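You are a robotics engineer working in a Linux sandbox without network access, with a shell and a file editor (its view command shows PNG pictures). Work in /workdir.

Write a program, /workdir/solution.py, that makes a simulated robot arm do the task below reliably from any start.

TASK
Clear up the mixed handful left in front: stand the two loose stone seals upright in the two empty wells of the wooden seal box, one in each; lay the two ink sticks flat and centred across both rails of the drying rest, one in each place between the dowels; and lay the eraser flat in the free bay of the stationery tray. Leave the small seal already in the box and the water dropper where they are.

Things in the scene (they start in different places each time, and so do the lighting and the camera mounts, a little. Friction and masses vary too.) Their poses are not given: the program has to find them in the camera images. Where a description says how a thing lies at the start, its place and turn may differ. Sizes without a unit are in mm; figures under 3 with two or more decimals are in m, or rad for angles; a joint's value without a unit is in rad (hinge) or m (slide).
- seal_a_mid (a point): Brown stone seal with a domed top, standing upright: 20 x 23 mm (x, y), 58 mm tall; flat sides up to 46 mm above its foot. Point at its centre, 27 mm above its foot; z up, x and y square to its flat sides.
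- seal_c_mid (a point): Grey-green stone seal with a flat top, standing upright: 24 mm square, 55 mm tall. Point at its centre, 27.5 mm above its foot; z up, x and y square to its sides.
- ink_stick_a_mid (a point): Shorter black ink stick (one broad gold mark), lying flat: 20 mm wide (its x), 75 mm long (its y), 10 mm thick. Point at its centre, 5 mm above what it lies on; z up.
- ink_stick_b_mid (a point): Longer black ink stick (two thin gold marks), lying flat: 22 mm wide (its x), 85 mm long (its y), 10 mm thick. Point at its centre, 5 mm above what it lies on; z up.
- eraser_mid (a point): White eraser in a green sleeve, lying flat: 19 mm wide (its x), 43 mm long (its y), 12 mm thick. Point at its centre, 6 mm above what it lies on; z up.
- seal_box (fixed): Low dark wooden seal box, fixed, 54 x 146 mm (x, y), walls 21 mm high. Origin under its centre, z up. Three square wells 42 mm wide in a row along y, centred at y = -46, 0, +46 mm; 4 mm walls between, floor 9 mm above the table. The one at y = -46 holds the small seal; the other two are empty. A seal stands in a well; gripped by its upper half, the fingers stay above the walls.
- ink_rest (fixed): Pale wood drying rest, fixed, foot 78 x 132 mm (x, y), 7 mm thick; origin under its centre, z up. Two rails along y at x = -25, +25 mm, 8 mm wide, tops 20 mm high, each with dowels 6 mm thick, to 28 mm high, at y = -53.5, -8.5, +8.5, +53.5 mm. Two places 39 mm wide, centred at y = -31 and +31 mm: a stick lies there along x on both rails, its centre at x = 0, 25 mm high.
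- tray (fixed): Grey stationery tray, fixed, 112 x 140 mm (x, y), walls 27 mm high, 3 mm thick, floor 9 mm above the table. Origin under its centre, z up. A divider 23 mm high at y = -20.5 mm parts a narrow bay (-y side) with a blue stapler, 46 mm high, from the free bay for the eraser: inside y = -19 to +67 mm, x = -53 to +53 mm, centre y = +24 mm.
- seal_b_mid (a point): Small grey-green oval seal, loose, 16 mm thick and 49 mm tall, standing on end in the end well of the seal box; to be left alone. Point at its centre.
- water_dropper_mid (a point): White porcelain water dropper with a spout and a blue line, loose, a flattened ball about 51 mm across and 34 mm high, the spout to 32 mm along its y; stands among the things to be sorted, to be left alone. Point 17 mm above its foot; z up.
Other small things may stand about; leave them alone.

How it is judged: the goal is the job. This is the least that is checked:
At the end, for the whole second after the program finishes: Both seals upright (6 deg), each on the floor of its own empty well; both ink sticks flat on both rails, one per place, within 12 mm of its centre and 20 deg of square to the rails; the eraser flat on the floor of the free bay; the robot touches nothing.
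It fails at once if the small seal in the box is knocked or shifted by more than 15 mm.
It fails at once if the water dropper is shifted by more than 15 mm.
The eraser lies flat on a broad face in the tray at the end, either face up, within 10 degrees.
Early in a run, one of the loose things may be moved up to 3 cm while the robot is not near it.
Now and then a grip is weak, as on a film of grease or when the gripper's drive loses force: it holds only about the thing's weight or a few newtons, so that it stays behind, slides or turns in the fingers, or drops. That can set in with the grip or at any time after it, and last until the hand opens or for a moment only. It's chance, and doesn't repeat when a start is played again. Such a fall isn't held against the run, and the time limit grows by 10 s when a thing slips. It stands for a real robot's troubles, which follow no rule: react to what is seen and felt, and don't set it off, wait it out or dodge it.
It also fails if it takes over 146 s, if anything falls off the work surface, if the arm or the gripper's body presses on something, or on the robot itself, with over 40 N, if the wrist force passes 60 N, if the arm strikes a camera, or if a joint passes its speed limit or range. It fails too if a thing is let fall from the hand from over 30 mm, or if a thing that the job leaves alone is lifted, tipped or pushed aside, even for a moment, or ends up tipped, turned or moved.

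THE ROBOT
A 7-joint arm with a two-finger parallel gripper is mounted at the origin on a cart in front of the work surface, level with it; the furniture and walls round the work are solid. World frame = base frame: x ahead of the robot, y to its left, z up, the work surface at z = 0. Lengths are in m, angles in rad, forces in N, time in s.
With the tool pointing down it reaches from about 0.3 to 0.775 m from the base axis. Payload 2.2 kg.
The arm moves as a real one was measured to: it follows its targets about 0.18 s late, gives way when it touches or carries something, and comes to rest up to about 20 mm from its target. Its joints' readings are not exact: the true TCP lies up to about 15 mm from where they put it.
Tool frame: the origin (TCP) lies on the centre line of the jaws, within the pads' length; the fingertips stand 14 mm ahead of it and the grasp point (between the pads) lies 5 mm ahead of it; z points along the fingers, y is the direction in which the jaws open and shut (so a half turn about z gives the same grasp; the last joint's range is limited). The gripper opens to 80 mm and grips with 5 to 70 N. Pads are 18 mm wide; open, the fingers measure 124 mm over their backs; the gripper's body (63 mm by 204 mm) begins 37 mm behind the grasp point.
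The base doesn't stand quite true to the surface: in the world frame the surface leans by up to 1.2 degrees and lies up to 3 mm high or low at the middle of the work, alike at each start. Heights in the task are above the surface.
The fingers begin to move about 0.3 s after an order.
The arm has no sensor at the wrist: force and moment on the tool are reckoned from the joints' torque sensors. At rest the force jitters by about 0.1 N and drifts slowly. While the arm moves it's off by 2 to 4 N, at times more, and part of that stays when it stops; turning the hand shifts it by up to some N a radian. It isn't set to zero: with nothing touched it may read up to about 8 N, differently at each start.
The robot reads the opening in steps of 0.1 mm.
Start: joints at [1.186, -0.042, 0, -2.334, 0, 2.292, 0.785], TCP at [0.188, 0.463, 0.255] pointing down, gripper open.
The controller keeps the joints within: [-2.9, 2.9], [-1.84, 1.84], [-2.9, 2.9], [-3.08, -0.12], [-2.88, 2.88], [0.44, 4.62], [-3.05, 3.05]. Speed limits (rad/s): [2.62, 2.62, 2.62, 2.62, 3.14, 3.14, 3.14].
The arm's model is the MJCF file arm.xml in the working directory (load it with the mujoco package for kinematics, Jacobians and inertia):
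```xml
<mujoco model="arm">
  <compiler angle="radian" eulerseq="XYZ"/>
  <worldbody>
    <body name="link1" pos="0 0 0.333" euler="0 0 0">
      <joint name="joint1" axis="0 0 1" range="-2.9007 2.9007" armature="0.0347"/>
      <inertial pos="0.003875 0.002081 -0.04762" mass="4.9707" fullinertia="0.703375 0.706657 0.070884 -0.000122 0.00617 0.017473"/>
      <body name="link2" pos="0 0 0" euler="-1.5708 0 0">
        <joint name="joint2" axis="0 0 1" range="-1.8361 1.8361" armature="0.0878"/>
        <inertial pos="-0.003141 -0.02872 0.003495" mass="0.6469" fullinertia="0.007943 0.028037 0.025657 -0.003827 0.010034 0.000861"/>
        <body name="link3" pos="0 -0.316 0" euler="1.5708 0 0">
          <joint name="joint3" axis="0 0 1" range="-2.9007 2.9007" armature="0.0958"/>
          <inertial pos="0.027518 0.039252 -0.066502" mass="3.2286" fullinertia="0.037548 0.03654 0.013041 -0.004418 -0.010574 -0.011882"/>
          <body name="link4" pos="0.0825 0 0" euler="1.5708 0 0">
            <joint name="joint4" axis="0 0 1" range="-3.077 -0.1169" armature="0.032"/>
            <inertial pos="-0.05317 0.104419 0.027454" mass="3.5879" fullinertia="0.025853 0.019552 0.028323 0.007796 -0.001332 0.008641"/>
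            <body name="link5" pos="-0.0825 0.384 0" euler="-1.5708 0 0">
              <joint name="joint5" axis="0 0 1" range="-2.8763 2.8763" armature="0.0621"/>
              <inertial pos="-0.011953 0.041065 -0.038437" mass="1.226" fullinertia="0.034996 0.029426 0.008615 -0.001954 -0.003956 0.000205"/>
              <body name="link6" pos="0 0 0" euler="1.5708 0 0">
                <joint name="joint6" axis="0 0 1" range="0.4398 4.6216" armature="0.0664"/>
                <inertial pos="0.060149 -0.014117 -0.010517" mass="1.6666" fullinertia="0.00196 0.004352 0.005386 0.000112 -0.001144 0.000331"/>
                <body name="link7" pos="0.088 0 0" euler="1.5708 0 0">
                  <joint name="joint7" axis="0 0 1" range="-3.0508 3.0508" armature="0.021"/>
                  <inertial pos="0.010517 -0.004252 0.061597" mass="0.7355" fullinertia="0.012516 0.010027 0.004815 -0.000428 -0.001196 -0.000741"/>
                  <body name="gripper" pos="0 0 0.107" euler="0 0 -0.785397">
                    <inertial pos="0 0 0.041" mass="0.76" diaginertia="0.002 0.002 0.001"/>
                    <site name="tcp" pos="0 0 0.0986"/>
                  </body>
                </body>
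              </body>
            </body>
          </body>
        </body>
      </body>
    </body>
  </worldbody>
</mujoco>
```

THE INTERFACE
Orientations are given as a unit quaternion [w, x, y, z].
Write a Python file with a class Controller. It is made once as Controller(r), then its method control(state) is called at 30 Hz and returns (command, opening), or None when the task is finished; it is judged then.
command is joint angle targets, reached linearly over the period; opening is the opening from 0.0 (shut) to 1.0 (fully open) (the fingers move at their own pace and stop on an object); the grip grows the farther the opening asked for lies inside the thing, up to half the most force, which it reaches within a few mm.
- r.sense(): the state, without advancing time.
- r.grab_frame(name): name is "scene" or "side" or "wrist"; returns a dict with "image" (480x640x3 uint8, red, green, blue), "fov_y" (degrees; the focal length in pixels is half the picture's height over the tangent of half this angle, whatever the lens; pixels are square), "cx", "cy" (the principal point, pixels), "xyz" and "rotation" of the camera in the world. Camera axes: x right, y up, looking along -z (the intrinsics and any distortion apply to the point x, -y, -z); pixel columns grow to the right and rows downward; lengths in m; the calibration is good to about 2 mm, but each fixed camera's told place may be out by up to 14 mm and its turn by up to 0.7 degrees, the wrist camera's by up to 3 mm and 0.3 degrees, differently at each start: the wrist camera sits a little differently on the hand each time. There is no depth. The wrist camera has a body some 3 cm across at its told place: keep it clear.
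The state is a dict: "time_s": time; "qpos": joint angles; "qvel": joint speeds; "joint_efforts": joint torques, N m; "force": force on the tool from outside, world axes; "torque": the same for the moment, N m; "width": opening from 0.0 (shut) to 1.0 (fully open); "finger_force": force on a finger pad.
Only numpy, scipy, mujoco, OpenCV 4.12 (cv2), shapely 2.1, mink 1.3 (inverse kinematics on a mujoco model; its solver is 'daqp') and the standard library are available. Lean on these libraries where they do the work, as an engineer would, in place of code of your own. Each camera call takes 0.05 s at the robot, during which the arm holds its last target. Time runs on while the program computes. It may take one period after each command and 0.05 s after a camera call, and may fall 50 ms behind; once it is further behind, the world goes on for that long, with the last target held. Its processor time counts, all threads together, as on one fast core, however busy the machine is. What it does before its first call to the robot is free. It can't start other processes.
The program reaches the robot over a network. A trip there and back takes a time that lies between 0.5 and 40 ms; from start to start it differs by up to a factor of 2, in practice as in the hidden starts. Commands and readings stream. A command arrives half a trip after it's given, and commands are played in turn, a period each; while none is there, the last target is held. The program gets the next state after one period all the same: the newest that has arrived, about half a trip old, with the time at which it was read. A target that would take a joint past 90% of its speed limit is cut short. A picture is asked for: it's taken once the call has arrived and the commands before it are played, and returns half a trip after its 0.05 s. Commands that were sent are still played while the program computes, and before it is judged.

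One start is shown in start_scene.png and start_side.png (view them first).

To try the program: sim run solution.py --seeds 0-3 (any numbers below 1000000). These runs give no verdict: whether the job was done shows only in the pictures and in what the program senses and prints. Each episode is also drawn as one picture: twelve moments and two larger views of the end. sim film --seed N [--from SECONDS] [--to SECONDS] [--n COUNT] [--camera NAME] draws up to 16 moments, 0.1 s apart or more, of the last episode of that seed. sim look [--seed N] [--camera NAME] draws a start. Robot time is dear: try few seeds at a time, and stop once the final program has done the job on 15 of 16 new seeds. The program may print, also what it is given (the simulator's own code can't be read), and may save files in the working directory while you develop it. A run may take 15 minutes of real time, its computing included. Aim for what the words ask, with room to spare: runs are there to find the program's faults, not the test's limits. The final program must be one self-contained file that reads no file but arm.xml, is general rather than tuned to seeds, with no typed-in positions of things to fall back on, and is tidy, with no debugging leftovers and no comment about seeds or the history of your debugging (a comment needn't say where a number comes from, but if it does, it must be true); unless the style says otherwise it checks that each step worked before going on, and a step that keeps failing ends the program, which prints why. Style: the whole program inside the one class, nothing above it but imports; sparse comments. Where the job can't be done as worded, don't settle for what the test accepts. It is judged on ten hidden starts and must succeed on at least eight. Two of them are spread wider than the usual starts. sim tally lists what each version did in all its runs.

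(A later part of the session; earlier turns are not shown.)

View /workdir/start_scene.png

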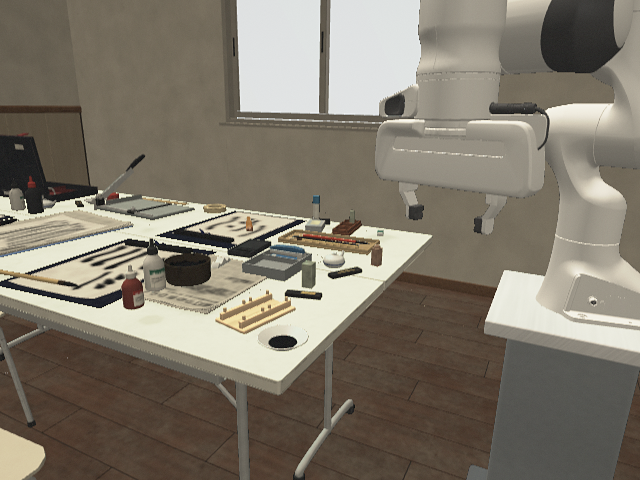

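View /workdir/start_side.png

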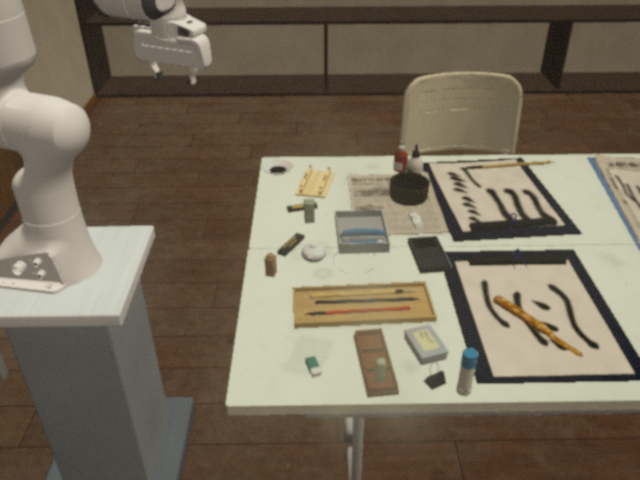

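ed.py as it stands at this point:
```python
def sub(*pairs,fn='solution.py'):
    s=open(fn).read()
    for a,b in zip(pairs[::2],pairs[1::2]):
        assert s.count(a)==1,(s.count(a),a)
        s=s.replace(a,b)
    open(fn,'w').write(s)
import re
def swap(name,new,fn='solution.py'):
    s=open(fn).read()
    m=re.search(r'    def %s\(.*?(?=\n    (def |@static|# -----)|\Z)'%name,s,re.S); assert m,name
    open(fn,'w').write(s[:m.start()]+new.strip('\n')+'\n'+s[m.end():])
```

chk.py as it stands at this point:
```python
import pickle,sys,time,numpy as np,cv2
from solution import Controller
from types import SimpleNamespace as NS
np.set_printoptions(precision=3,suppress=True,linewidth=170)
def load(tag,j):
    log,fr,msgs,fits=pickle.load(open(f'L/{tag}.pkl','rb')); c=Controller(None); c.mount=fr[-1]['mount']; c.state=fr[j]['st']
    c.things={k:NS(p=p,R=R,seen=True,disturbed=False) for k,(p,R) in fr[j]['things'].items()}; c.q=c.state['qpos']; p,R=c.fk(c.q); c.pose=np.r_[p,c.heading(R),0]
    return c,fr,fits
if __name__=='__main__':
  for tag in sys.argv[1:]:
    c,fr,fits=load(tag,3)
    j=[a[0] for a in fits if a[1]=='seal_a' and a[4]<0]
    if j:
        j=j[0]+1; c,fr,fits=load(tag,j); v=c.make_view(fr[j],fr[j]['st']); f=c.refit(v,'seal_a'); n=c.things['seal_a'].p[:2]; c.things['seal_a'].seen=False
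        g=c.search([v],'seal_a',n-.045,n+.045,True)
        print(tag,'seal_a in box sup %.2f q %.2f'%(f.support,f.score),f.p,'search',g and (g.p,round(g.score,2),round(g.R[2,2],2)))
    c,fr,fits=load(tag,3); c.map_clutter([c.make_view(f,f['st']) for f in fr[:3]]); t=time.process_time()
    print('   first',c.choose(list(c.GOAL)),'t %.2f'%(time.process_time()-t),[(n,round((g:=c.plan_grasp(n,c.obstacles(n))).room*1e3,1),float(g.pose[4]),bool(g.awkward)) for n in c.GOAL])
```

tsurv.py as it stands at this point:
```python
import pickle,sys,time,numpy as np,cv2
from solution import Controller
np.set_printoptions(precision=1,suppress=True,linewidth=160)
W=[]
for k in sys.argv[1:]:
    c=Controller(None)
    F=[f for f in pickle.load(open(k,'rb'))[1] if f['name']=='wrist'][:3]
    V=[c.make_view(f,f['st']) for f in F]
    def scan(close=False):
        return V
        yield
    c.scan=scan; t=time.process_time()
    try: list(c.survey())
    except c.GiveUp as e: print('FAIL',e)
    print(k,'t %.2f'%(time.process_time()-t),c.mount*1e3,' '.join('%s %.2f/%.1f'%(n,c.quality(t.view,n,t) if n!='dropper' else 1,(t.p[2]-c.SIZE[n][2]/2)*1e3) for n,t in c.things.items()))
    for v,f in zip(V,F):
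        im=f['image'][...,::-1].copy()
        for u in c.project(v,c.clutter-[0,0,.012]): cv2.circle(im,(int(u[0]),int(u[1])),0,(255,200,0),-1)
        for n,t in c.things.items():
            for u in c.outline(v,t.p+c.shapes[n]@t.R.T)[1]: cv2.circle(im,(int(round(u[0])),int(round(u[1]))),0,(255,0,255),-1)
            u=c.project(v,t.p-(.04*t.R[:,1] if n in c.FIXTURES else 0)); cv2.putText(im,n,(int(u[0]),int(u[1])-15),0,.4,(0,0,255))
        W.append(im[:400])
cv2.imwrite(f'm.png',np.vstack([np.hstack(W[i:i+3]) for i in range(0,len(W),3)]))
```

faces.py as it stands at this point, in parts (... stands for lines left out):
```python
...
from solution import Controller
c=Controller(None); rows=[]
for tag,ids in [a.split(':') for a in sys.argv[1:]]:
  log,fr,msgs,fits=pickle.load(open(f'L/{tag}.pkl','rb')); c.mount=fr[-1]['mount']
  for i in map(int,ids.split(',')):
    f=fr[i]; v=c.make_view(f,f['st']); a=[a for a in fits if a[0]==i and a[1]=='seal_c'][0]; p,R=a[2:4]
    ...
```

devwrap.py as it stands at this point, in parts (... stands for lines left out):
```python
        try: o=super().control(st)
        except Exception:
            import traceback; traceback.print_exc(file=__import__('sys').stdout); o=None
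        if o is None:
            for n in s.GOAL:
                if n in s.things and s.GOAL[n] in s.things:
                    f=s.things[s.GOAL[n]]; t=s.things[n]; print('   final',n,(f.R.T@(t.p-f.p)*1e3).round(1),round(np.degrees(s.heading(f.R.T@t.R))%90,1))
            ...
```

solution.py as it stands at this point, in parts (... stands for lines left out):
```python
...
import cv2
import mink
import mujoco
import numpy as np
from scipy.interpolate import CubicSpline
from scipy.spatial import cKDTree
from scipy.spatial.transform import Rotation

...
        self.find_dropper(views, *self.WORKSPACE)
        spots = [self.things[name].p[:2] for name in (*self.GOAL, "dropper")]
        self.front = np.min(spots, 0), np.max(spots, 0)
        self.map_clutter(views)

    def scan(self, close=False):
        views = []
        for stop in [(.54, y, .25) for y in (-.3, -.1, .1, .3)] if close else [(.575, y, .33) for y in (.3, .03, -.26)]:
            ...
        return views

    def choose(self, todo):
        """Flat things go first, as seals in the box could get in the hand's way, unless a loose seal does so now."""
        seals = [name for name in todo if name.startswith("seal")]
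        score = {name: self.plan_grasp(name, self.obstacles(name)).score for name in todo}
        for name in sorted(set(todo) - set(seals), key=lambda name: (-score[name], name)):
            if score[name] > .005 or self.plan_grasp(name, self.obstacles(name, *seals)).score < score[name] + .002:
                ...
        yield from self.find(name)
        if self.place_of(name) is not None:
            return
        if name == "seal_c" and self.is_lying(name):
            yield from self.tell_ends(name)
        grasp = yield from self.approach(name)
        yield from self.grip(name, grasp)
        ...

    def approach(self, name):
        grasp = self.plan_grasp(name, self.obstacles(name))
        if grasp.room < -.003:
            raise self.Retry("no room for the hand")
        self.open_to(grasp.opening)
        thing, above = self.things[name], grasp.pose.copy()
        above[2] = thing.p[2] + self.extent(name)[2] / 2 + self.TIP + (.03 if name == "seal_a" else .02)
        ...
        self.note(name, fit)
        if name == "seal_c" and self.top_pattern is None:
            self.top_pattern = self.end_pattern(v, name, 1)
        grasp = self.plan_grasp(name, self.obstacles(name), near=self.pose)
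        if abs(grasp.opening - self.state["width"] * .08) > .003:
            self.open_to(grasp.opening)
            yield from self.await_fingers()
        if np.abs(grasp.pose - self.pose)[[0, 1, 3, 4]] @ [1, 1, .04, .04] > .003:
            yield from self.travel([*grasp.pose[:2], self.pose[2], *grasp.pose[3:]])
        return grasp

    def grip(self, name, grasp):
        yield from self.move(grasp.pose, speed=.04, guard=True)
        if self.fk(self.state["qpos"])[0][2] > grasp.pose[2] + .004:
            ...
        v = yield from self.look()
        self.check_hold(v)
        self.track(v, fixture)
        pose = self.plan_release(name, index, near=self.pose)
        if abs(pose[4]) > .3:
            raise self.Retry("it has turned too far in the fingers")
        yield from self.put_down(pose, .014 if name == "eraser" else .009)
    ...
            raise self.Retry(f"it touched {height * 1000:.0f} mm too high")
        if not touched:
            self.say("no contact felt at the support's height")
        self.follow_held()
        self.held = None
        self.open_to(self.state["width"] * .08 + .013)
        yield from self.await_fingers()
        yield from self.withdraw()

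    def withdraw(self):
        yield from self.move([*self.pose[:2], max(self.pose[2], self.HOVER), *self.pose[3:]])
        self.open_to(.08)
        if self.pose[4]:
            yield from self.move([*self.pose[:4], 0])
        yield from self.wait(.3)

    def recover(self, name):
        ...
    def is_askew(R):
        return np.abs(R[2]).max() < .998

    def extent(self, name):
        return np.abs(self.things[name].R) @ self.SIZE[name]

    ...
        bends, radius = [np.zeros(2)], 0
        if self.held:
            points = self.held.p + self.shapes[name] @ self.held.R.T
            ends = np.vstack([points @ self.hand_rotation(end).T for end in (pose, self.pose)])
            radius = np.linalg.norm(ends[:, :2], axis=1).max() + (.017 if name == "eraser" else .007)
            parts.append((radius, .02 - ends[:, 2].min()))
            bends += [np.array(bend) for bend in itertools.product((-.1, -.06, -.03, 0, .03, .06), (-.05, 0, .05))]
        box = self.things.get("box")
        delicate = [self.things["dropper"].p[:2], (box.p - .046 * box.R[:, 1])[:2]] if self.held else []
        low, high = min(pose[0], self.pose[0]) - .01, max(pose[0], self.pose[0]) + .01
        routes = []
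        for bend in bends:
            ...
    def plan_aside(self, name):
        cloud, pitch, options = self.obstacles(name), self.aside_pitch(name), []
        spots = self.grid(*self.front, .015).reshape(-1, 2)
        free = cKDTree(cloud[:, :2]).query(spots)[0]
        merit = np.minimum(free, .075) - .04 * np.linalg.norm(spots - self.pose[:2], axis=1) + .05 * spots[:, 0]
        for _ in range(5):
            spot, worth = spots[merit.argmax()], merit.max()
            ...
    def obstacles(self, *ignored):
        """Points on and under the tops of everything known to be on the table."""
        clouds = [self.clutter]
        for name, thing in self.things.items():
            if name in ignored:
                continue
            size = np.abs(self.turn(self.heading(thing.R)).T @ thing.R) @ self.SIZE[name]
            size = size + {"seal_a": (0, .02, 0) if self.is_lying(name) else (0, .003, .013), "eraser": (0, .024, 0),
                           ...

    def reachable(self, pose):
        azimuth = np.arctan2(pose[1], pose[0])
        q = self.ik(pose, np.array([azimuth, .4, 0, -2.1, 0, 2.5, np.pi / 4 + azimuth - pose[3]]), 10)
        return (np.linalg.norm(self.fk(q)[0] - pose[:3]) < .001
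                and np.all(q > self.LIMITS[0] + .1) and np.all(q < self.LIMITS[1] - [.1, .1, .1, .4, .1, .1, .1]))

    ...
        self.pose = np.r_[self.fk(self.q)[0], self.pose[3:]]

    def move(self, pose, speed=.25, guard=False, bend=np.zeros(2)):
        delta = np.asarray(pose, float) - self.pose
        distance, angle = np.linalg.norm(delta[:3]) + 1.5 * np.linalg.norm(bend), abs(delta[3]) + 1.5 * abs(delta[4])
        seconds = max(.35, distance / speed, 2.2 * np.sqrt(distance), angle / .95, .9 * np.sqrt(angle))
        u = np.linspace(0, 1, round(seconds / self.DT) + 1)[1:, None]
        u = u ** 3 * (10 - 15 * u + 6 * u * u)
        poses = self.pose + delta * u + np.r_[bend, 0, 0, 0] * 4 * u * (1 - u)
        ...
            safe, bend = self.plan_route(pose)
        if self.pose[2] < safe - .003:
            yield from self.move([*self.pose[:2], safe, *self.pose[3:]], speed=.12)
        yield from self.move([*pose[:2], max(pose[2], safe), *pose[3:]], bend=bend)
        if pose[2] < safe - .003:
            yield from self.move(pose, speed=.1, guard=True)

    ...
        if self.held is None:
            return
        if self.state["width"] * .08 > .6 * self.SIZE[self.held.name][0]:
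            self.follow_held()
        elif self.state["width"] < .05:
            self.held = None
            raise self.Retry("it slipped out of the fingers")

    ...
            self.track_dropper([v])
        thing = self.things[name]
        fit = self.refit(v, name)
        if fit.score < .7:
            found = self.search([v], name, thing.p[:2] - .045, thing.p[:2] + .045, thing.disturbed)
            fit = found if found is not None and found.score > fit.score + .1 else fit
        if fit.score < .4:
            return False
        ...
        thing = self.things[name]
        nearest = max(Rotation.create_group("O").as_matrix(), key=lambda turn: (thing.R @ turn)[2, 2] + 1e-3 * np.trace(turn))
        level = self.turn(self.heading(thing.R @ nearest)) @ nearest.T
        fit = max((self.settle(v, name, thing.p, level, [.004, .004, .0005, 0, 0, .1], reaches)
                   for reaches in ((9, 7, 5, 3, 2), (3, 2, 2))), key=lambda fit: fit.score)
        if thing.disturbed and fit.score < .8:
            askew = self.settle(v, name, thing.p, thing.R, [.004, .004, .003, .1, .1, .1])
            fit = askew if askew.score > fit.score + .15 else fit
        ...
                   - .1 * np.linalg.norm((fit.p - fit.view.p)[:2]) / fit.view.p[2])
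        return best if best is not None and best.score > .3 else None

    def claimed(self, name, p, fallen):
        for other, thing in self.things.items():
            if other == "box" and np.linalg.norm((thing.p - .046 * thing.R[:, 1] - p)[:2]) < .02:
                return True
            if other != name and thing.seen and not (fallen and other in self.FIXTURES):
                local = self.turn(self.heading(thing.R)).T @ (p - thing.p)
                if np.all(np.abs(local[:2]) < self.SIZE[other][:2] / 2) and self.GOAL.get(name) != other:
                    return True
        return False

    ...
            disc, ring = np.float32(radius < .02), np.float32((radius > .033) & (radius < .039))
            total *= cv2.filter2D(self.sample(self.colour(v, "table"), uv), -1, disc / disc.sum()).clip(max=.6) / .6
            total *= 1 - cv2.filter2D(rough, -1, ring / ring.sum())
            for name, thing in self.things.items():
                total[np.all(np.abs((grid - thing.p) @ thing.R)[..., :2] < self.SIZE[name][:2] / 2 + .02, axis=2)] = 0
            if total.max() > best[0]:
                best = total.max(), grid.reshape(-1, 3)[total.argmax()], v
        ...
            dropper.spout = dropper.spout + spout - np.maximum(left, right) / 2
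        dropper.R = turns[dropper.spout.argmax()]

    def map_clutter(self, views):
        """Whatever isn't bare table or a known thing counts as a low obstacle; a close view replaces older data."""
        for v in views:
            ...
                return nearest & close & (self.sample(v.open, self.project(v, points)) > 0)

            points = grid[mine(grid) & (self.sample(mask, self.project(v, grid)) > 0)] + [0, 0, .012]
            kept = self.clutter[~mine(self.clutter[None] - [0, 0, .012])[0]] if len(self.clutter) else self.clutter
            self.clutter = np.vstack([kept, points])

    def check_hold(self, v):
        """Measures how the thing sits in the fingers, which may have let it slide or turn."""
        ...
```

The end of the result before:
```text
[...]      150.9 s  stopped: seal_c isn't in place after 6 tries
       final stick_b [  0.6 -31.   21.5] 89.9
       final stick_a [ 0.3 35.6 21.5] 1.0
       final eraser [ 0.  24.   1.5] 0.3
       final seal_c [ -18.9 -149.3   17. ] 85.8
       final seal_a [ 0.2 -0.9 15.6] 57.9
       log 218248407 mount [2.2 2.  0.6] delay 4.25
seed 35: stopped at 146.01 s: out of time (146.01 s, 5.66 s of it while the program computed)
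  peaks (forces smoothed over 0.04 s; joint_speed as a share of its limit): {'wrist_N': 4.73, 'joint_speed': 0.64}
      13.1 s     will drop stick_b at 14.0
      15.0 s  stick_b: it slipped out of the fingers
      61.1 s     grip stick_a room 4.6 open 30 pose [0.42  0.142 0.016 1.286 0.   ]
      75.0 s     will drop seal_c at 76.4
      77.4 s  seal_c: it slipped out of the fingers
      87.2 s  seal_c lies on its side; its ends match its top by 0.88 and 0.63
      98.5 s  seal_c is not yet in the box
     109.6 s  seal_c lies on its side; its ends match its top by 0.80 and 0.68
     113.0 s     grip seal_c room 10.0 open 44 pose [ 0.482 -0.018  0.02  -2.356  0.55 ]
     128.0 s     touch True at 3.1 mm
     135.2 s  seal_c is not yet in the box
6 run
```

```bash
cd /workdir; cat > showt.py <<'E'
import sys,pickle,subprocess,cv2,numpy as np
W=[]
for a in sys.argv[1:]:
    tag,t0,n=a.split(':'); fr=pickle.load(open(f'L/{tag}.pkl','rb'))[1]; j=min(i for i,f in enumerate(fr) if f['st']['time_s']>float(t0))
    subprocess.run(['python','show.py',tag,str(j),str(j+int(n))]); W.append(cv2.imread('m.png'))
cv2.imwrite('m.png',np.vstack(W))
E
python showt.py 218074121:17:3 218074121:43:3 218248407:49.5:3 218125674:61.8:3; sed -n '/^seed 35/,$p' out.txt | tail -32
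```

View /workdir/m.png

```text
      43.4 s     hold seal_a dp [0. 0. 0.] pitch -0.0 w 19.6 f 35.0
      45.0 s     touch True at 0.0 mm
      47.5 s  seal_a is in the box
      50.6 s     grip stick_b room 10.0 open 42 pose [0.483 0.014 0.016 0.375 0.   ]
      54.6 s     hold stick_b dp [0. 0. 0.] pitch -0.0 w 21.5 f 35.0
      55.8 s     touch True at 0.8 mm
      58.3 s  stick_b is in the rest
      61.1 s     grip stick_a room 4.6 open 30 pose [0.42  0.142 0.016 1.286 0.   ]
      65.2 s     hold stick_a dp [0. 0. 0.] pitch 0.0 w 19.5 f 35.0
      66.5 s     touch True at 1.0 mm
      69.0 s  stick_a is in the rest
      72.9 s     grip seal_c room 10.0 open 44 pose [ 0.467 -0.248  0.043  0.357  0.   ]
      75.0 s     will drop seal_c at 76.4
      77.4 s  seal_c: it slipped out of the fingers
      87.2 s  seal_c lies on its side; its ends match its top by 0.88 and 0.63
      89.8 s     grip seal_c room 10.0 open 44 pose [ 0.481 -0.272  0.017  0.624  0.   ]
      94.3 s     hold seal_c dp [0. 0. 0.] pitch 90.0 w 23.6 f 35.0
      95.8 s     touch True at 0.0 mm
      98.5 s  seal_c is not yet in the box
     109.6 s  seal_c lies on its side; its ends match its top by 0.80 and 0.68
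     113.0 s     grip seal_c room 10.0 open 44 pose [ 0.482 -0.018  0.02  -2.356  0.55 ]
     126.5 s     hold seal_c dp [0. 0. 0.] pitch -58.5 w 23.6 f 35.0
     128.0 s     touch True at 3.1 mm
     135.2 s  seal_c is not yet in the box
     143.5 s     grip seal_c room 10.0 open 44 pose [ 0.494 -0.01   0.043 -0.006  0.   ]
seed 30 drawn, picture: /workdir/pics/film_33_30.png
seed 31 drawn, picture: /workdir/pics/film_33_31.png
seed 32 drawn, picture: /workdir/pics/film_33_32.png
seed 33 drawn, picture: /workdir/pics/film_33_33.png
seed 34 drawn, picture: /workdir/pics/film_33_34.png
seed 35 drawn, picture: /workdir/pics/film_33_35.png
6 run
```

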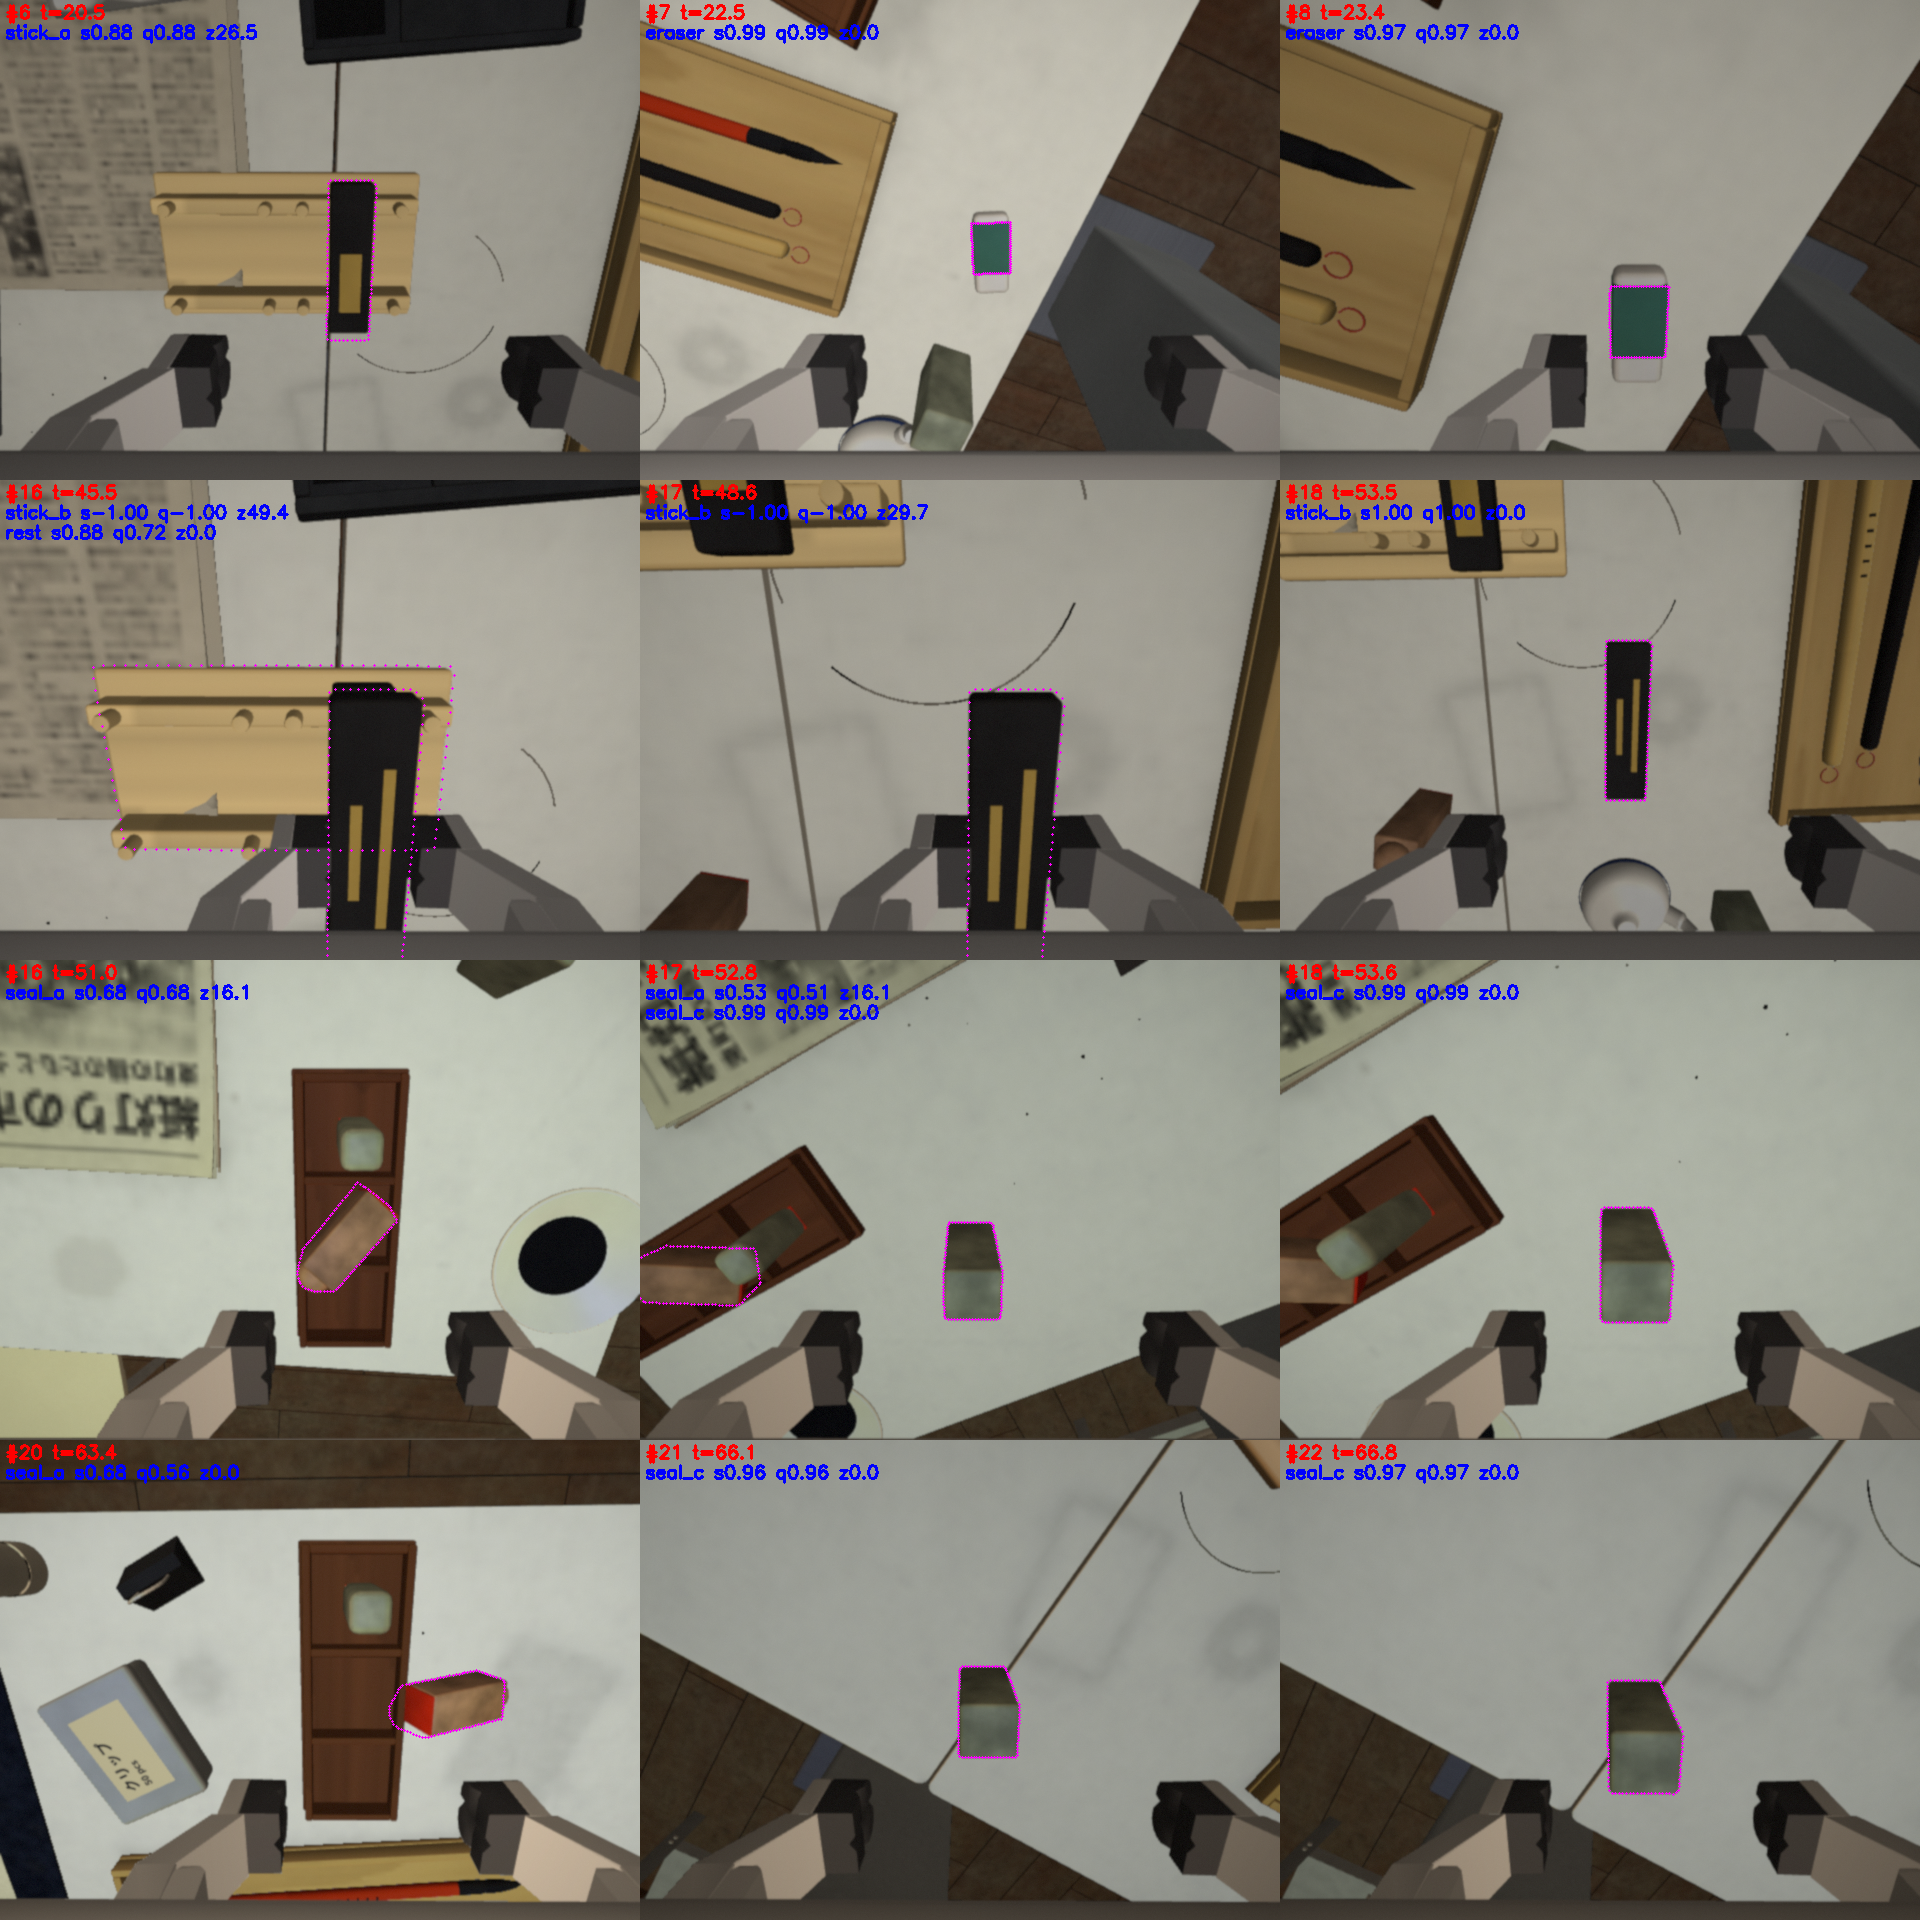

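```bash
cd /workdir; python - <<'E'
from ed import sub,swap
sub('import numpy as np\n','import numpy as np\nimport shapely\n',
'''        seals = [name for name in todo if name.startswith("seal")]
''','''        for name in todo:
            if any(self.is_over(self.things[name].p, fixture, .02 * self.things[name].disturbed) for fixture in self.FIXTURES):
                return name
        seals = [name for name in todo if name.startswith("seal")]
''',
'''        """Flat things go first, as seals in the box could get in the hand's way, unless a loose seal does so now."""''',
'''        """First whatever fell on a fixture. Then flat things, unless a loose seal is in the way: boxed seals could be."""''',
'''    def extent(self, name):''','''    def is_over(self, p, name, margin=0.):
        thing = self.things[name]
        return np.all(np.abs((p - thing.p) @ self.turn(self.heading(thing.R)))[..., :2] < self.SIZE[name][:2] / 2 + margin, axis=-1)

    def small_seal(self):
        box = self.things["box"]
        return box.p[:2] + self.FITTINGS["box"][0][0] * box.R[:2, 1]

    def extent(self, name):''',
'''            for name, thing in self.things.items():
                total[np.all(np.abs((grid - thing.p) @ thing.R)[..., :2] < self.SIZE[name][:2] / 2 + .02, axis=2)] = 0
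''','''            for name in self.things:
                total[self.is_over(grid, name, .02)] = 0
''',
'''        box = self.things.get("box")
        delicate = [self.things["dropper"].p[:2], (box.p - .046 * box.R[:, 1])[:2]] if self.held else []
''','''        delicate = [self.things["dropper"].p[:2], self.small_seal()] if self.held else []
''',
'for end in (pose, self.pose)])','for end in (pose, self.pose, np.zeros(5))])',
'''        if grasp.room < -.003:
            raise self.Retry("no room for the hand")
''','''        self.check_room(name, grasp)
''',
'''near=self.pose)
        if abs(grasp.opening''','''near=self.pose)
        self.check_room(name, grasp)
        if abs(grasp.opening''',
'''    def grip(self, name, grasp):''','''    def check_room(self, name, grasp):
        cloud = self.obstacles(name)
        delicate = ((np.linalg.norm(cloud[:, :2] - self.things["dropper"].p[:2], axis=1) < .043)
                    | (np.linalg.norm(cloud[:, :2] - self.small_seal(), axis=1) < .018))
        if grasp.room < -.006 or self.room(grasp.pose, grasp.opening, cloud[delicate]) < -.001:
            raise self.Retry("no room for the hand")

    def grip(self, name, grasp):''',
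'if name == "seal_c" and self.is_lying(name):\n            yield from self.tell_ends(name)','if name == "seal_c" and self.is_lying(name) and self.things[name].disturbed:\n            yield from self.tell_ends(name)',
'''        self.follow_held()
        self.held = None
''','''        self.follow_held()
        self.things[self.held.name].disturbed = abs(height) > .004 or abs(pose[4] - self.upright_pitch()) % (np.pi / 2) > .1
        self.held = None
''',
'''        yield from self.move([*pose[:2], max(pose[2], safe), *pose[3:]], bend=bend)
''','''        over = np.r_[pose[:2], max(pose[2], safe), pose[3:]]
        if (pose[4] or self.pose[4]) and abs(pose[3] - self.pose[3]) + 4 * np.linalg.norm(pose[:2] - self.pose[:2]) > .5:
            # The wrist moves badly while it leans, so the hand goes upright and leans on arrival.
            yield from self.move([*self.pose[:4], 0])
            yield from self.move([*over[:4], 0], bend=bend)
            yield from self.move(over)
        else:
            yield from self.move(over, bend=bend)
''',
'''        delta = np.asarray(pose, float) - self.pose
''','''        delta = np.asarray(pose, float) - self.pose
        if np.abs(delta).max() < 1e-4:
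            return
''',
'''        if self.pose[4]:
            yield from self.move([*self.pose[:4], 0])
        yield from self.wait(.3)''','''        yield from self.move([*self.pose[:4], 0])
        yield from self.wait(.3)''',
'if (pose[4] or self.pose[4]) and abs(','if leaning and abs(',
'''        over = np.r_[pose[:2], max(pose[2], safe), pose[3:]]
''','''        over, leaning = np.r_[pose[:2], max(pose[2], safe), pose[3:]], max(abs(pose[4]), abs(self.pose[4])) > .3
''',
'''        q = self.ik(pose, np.array([azimuth, .4, 0, -2.1, 0, 2.5, np.pi / 4 + azimuth - pose[3]]), 10)
''','''        q = np.array([azimuth, .4, 0, -2.1, 0, 2.5, np.pi / 4 + azimuth - pose[3]])
        for pitch in np.linspace(0, pose[4], 3 + int(abs(pose[4]) / .08)):
            q = self.ik(np.r_[pose[:4], pitch], q)
''',
'''        fit = max((self.settle(v, name, thing.p, level, [.004, .004, .0005, 0, 0, .1], reaches)
                   for reaches in ((9, 7, 5, 3, 2), (3, 2, 2))), key=lambda fit: fit.score)
''','''        starts = [thing.p]
        if name in self.GOAL:
            support = self.PLACES[self.GOAL[name]][0, 2] * self.is_over(thing.p, self.GOAL[name])
            starts.append(np.r_[thing.p[:2], self.floor(thing.p) + support + np.abs(level[2]) @ self.SIZE[name] / 2])
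        fit = max((self.settle(v, name, p, level, [.004, .004, .0005, 0, 0, .1], reaches)
                   for p in starts for reaches in ((9, 7, 5, 3, 2), (3, 2, 2))), key=lambda fit: fit.score)
''',
'''        if fit.score < .7:
            found''','''        if fit.score < (.9 if thing.disturbed else .55):
            found''',
'found.score > fit.score + .1 else fit','found.score > fit.score + .07 else fit',
'''        self.map_clutter(views)

    def scan''','''        self.find_table(views)
        self.map_clutter(views)

    def scan''',
'''    def map_clutter(self, views):''','''    def find_table(self, views):
        grid = self.grid(*self.WORKSPACE, .003)
        grid = np.dstack([grid, np.full(grid.shape[:2], self.floor(self.WORKSPACE.mean(0)))])
        bare = np.max([self.sample(self.colour(v, "table"), self.project(v, grid)) for v in views], 0)
        bare = cv2.morphologyEx(np.uint8(bare > .5), cv2.MORPH_OPEN, np.ones((7, 7)))
        self.table = shapely.MultiPoint(grid[cv2.morphologyEx(bare, cv2.MORPH_GRADIENT, np.ones((3, 3))) & bare > 0, :2]).convex_hull.buffer(-.008)

    def map_clutter(self, views):''',
'''            kept = self.clutter[~mine(self.clutter[None] - [0, 0, .012])[0]] if len(self.clutter) else self.clutter
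''','''            kept = self.clutter[~mine(self.clutter[None] - [0, 0, .012])[0]] if len(self.clutter) else self.clutter
            points = points[shapely.contains_xy(self.table, *points[:, :2].T)]
''',
'''        free = cKDTree(cloud[:, :2]).query(spots)[0]
''','''        free = np.minimum(cKDTree(cloud[:, :2]).query(spots)[0], shapely.distance(shapely.points(spots), self.table.exterior))
''')
swap('claimed','''
    def claimed(self, name, p, fallen):
        """Whether something else is known to stand there."""
        if "box" in self.things and np.linalg.norm(self.small_seal() - p[:2]) < .02:
            return True
        return any(other != name and thing.seen and not (fallen and other in self.FIXTURES) and self.is_over(p, other)
                   for other, thing in self.things.items())
''')
sub('''        bare = cv2.morphologyEx(np.uint8(bare > .5), cv2.MORPH_OPEN, np.ones((7, 7)))
        self.table = shapely.MultiPoint(grid[cv2.morphologyEx(bare, cv2.MORPH_GRADIENT, np.ones((3, 3))) & bare > 0, :2]).convex_hull.buffer(-.008)
''','''        bare = cv2.morphologyEx(np.uint8(bare > .5), cv2.MORPH_OPEN, np.ones((7, 7))) > 0
        self.table = shapely.multipoints(grid[bare, :2]).convex_hull.buffer(-.008)
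''')
sub("        if o is None:\n","        if st['time_s']>144.5+10*sum('slipped' in m[1] for m in s.msgs)*0: o=None\n        if o is None:\n",fn='devwrap.py')
E
cat > pat.py <<'E'
from chk import *
import glob,os
def raw(tag,j):
    c,fr,fits=load(tag,j); v=c.make_view(fr[j],fr[j]['st']); a=[a for a in fits if a[0]==j and a[1]=='seal_c'][0]; p,R=a[2:4]
    xy=c.grid([-.0095,-.0095],[.0095,.0095],.0005); face=np.dstack([xy,np.full(xy.shape[:2],.0275)])
    return c.sample(v.tone[...,0],c.project(v,p+face@R.T))
T=[raw('216408973',11),raw('216033801',8),raw('216408973',10),raw('218248407',18),raw('218125674',21)]; F=[raw('216408973',20),raw('216408973',19)]
for s,deg in ((2,1),(2,2),(1.5,2),(2,3),(1.2,3)):
    def d(a):
        xy=np.stack(np.meshgrid(*[np.linspace(-1,1,39)]*2),-1).reshape(-1,2); A=np.polynomial.polynomial.polyvander2d(*xy.T,[deg,deg])[:,[i*(deg+1)+j for i in range(deg+1) for j in range(deg+1) if i+j<=deg]]
        a=cv2.GaussianBlur(a,(0,0),s).ravel(); a=a-A@np.linalg.lstsq(A,a,rcond=None)[0]; return (a/np.linalg.norm(a)).reshape(39,39)
    print(s,deg,np.array([max(np.sum(np.rot90(d(b),k)*d(T[0])) for k in range(4)) for b in T[1:]+F]))
E
python pat.py; python tsurv.py L/218248407.pkl L/218074121.pkl L/217962516.pkl
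```

View /workdir/m.png

```text
2 1 [0.981 0.999 0.998 0.995 0.701 0.714]
2 2 [0.979 0.999 0.997 0.989 0.658 0.658]
1.5 2 [0.977 0.998 0.996 0.988 0.634 0.634]
2 3 [0.979 0.999 0.995 0.984 0.439 0.435]
1.2 3 [0.973 0.998 0.993 0.979 0.406 0.402]
L/218248407.pkl t 5.73 [2.2 2.  0.6] box 0.93/0.0 rest 0.96/0.0 tray 0.79/0.0 stick_b 0.70/0.0 stick_a 0.98/0.0 eraser 0.88/0.0 seal_c 0.97/0.0 seal_a 0.93/0.0 dropper 1.00/-0.0
L/218074121.pkl t 6.20 [-2.   0.4 -0.8] box 0.95/0.0 rest 0.98/0.0 tray 0.90/0.0 stick_b 1.00/-0.0 stick_a 0.98/0.0 eraser 0.74/0.0 seal_c 1.00/0.0 seal_a 0.80/0.0 dropper 1.00/0.0
L/217962516.pkl t 4.94 [0.2 1.  1.2] box 0.92/0.0 rest 0.97/0.0 tray 0.78/0.0 stick_b 1.00/0.0 stick_a 1.00/0.0 eraser 0.91/0.0 seal_c 0.93/0.0 seal_a 0.85/0.0 dropper 1.00/-0.0
```

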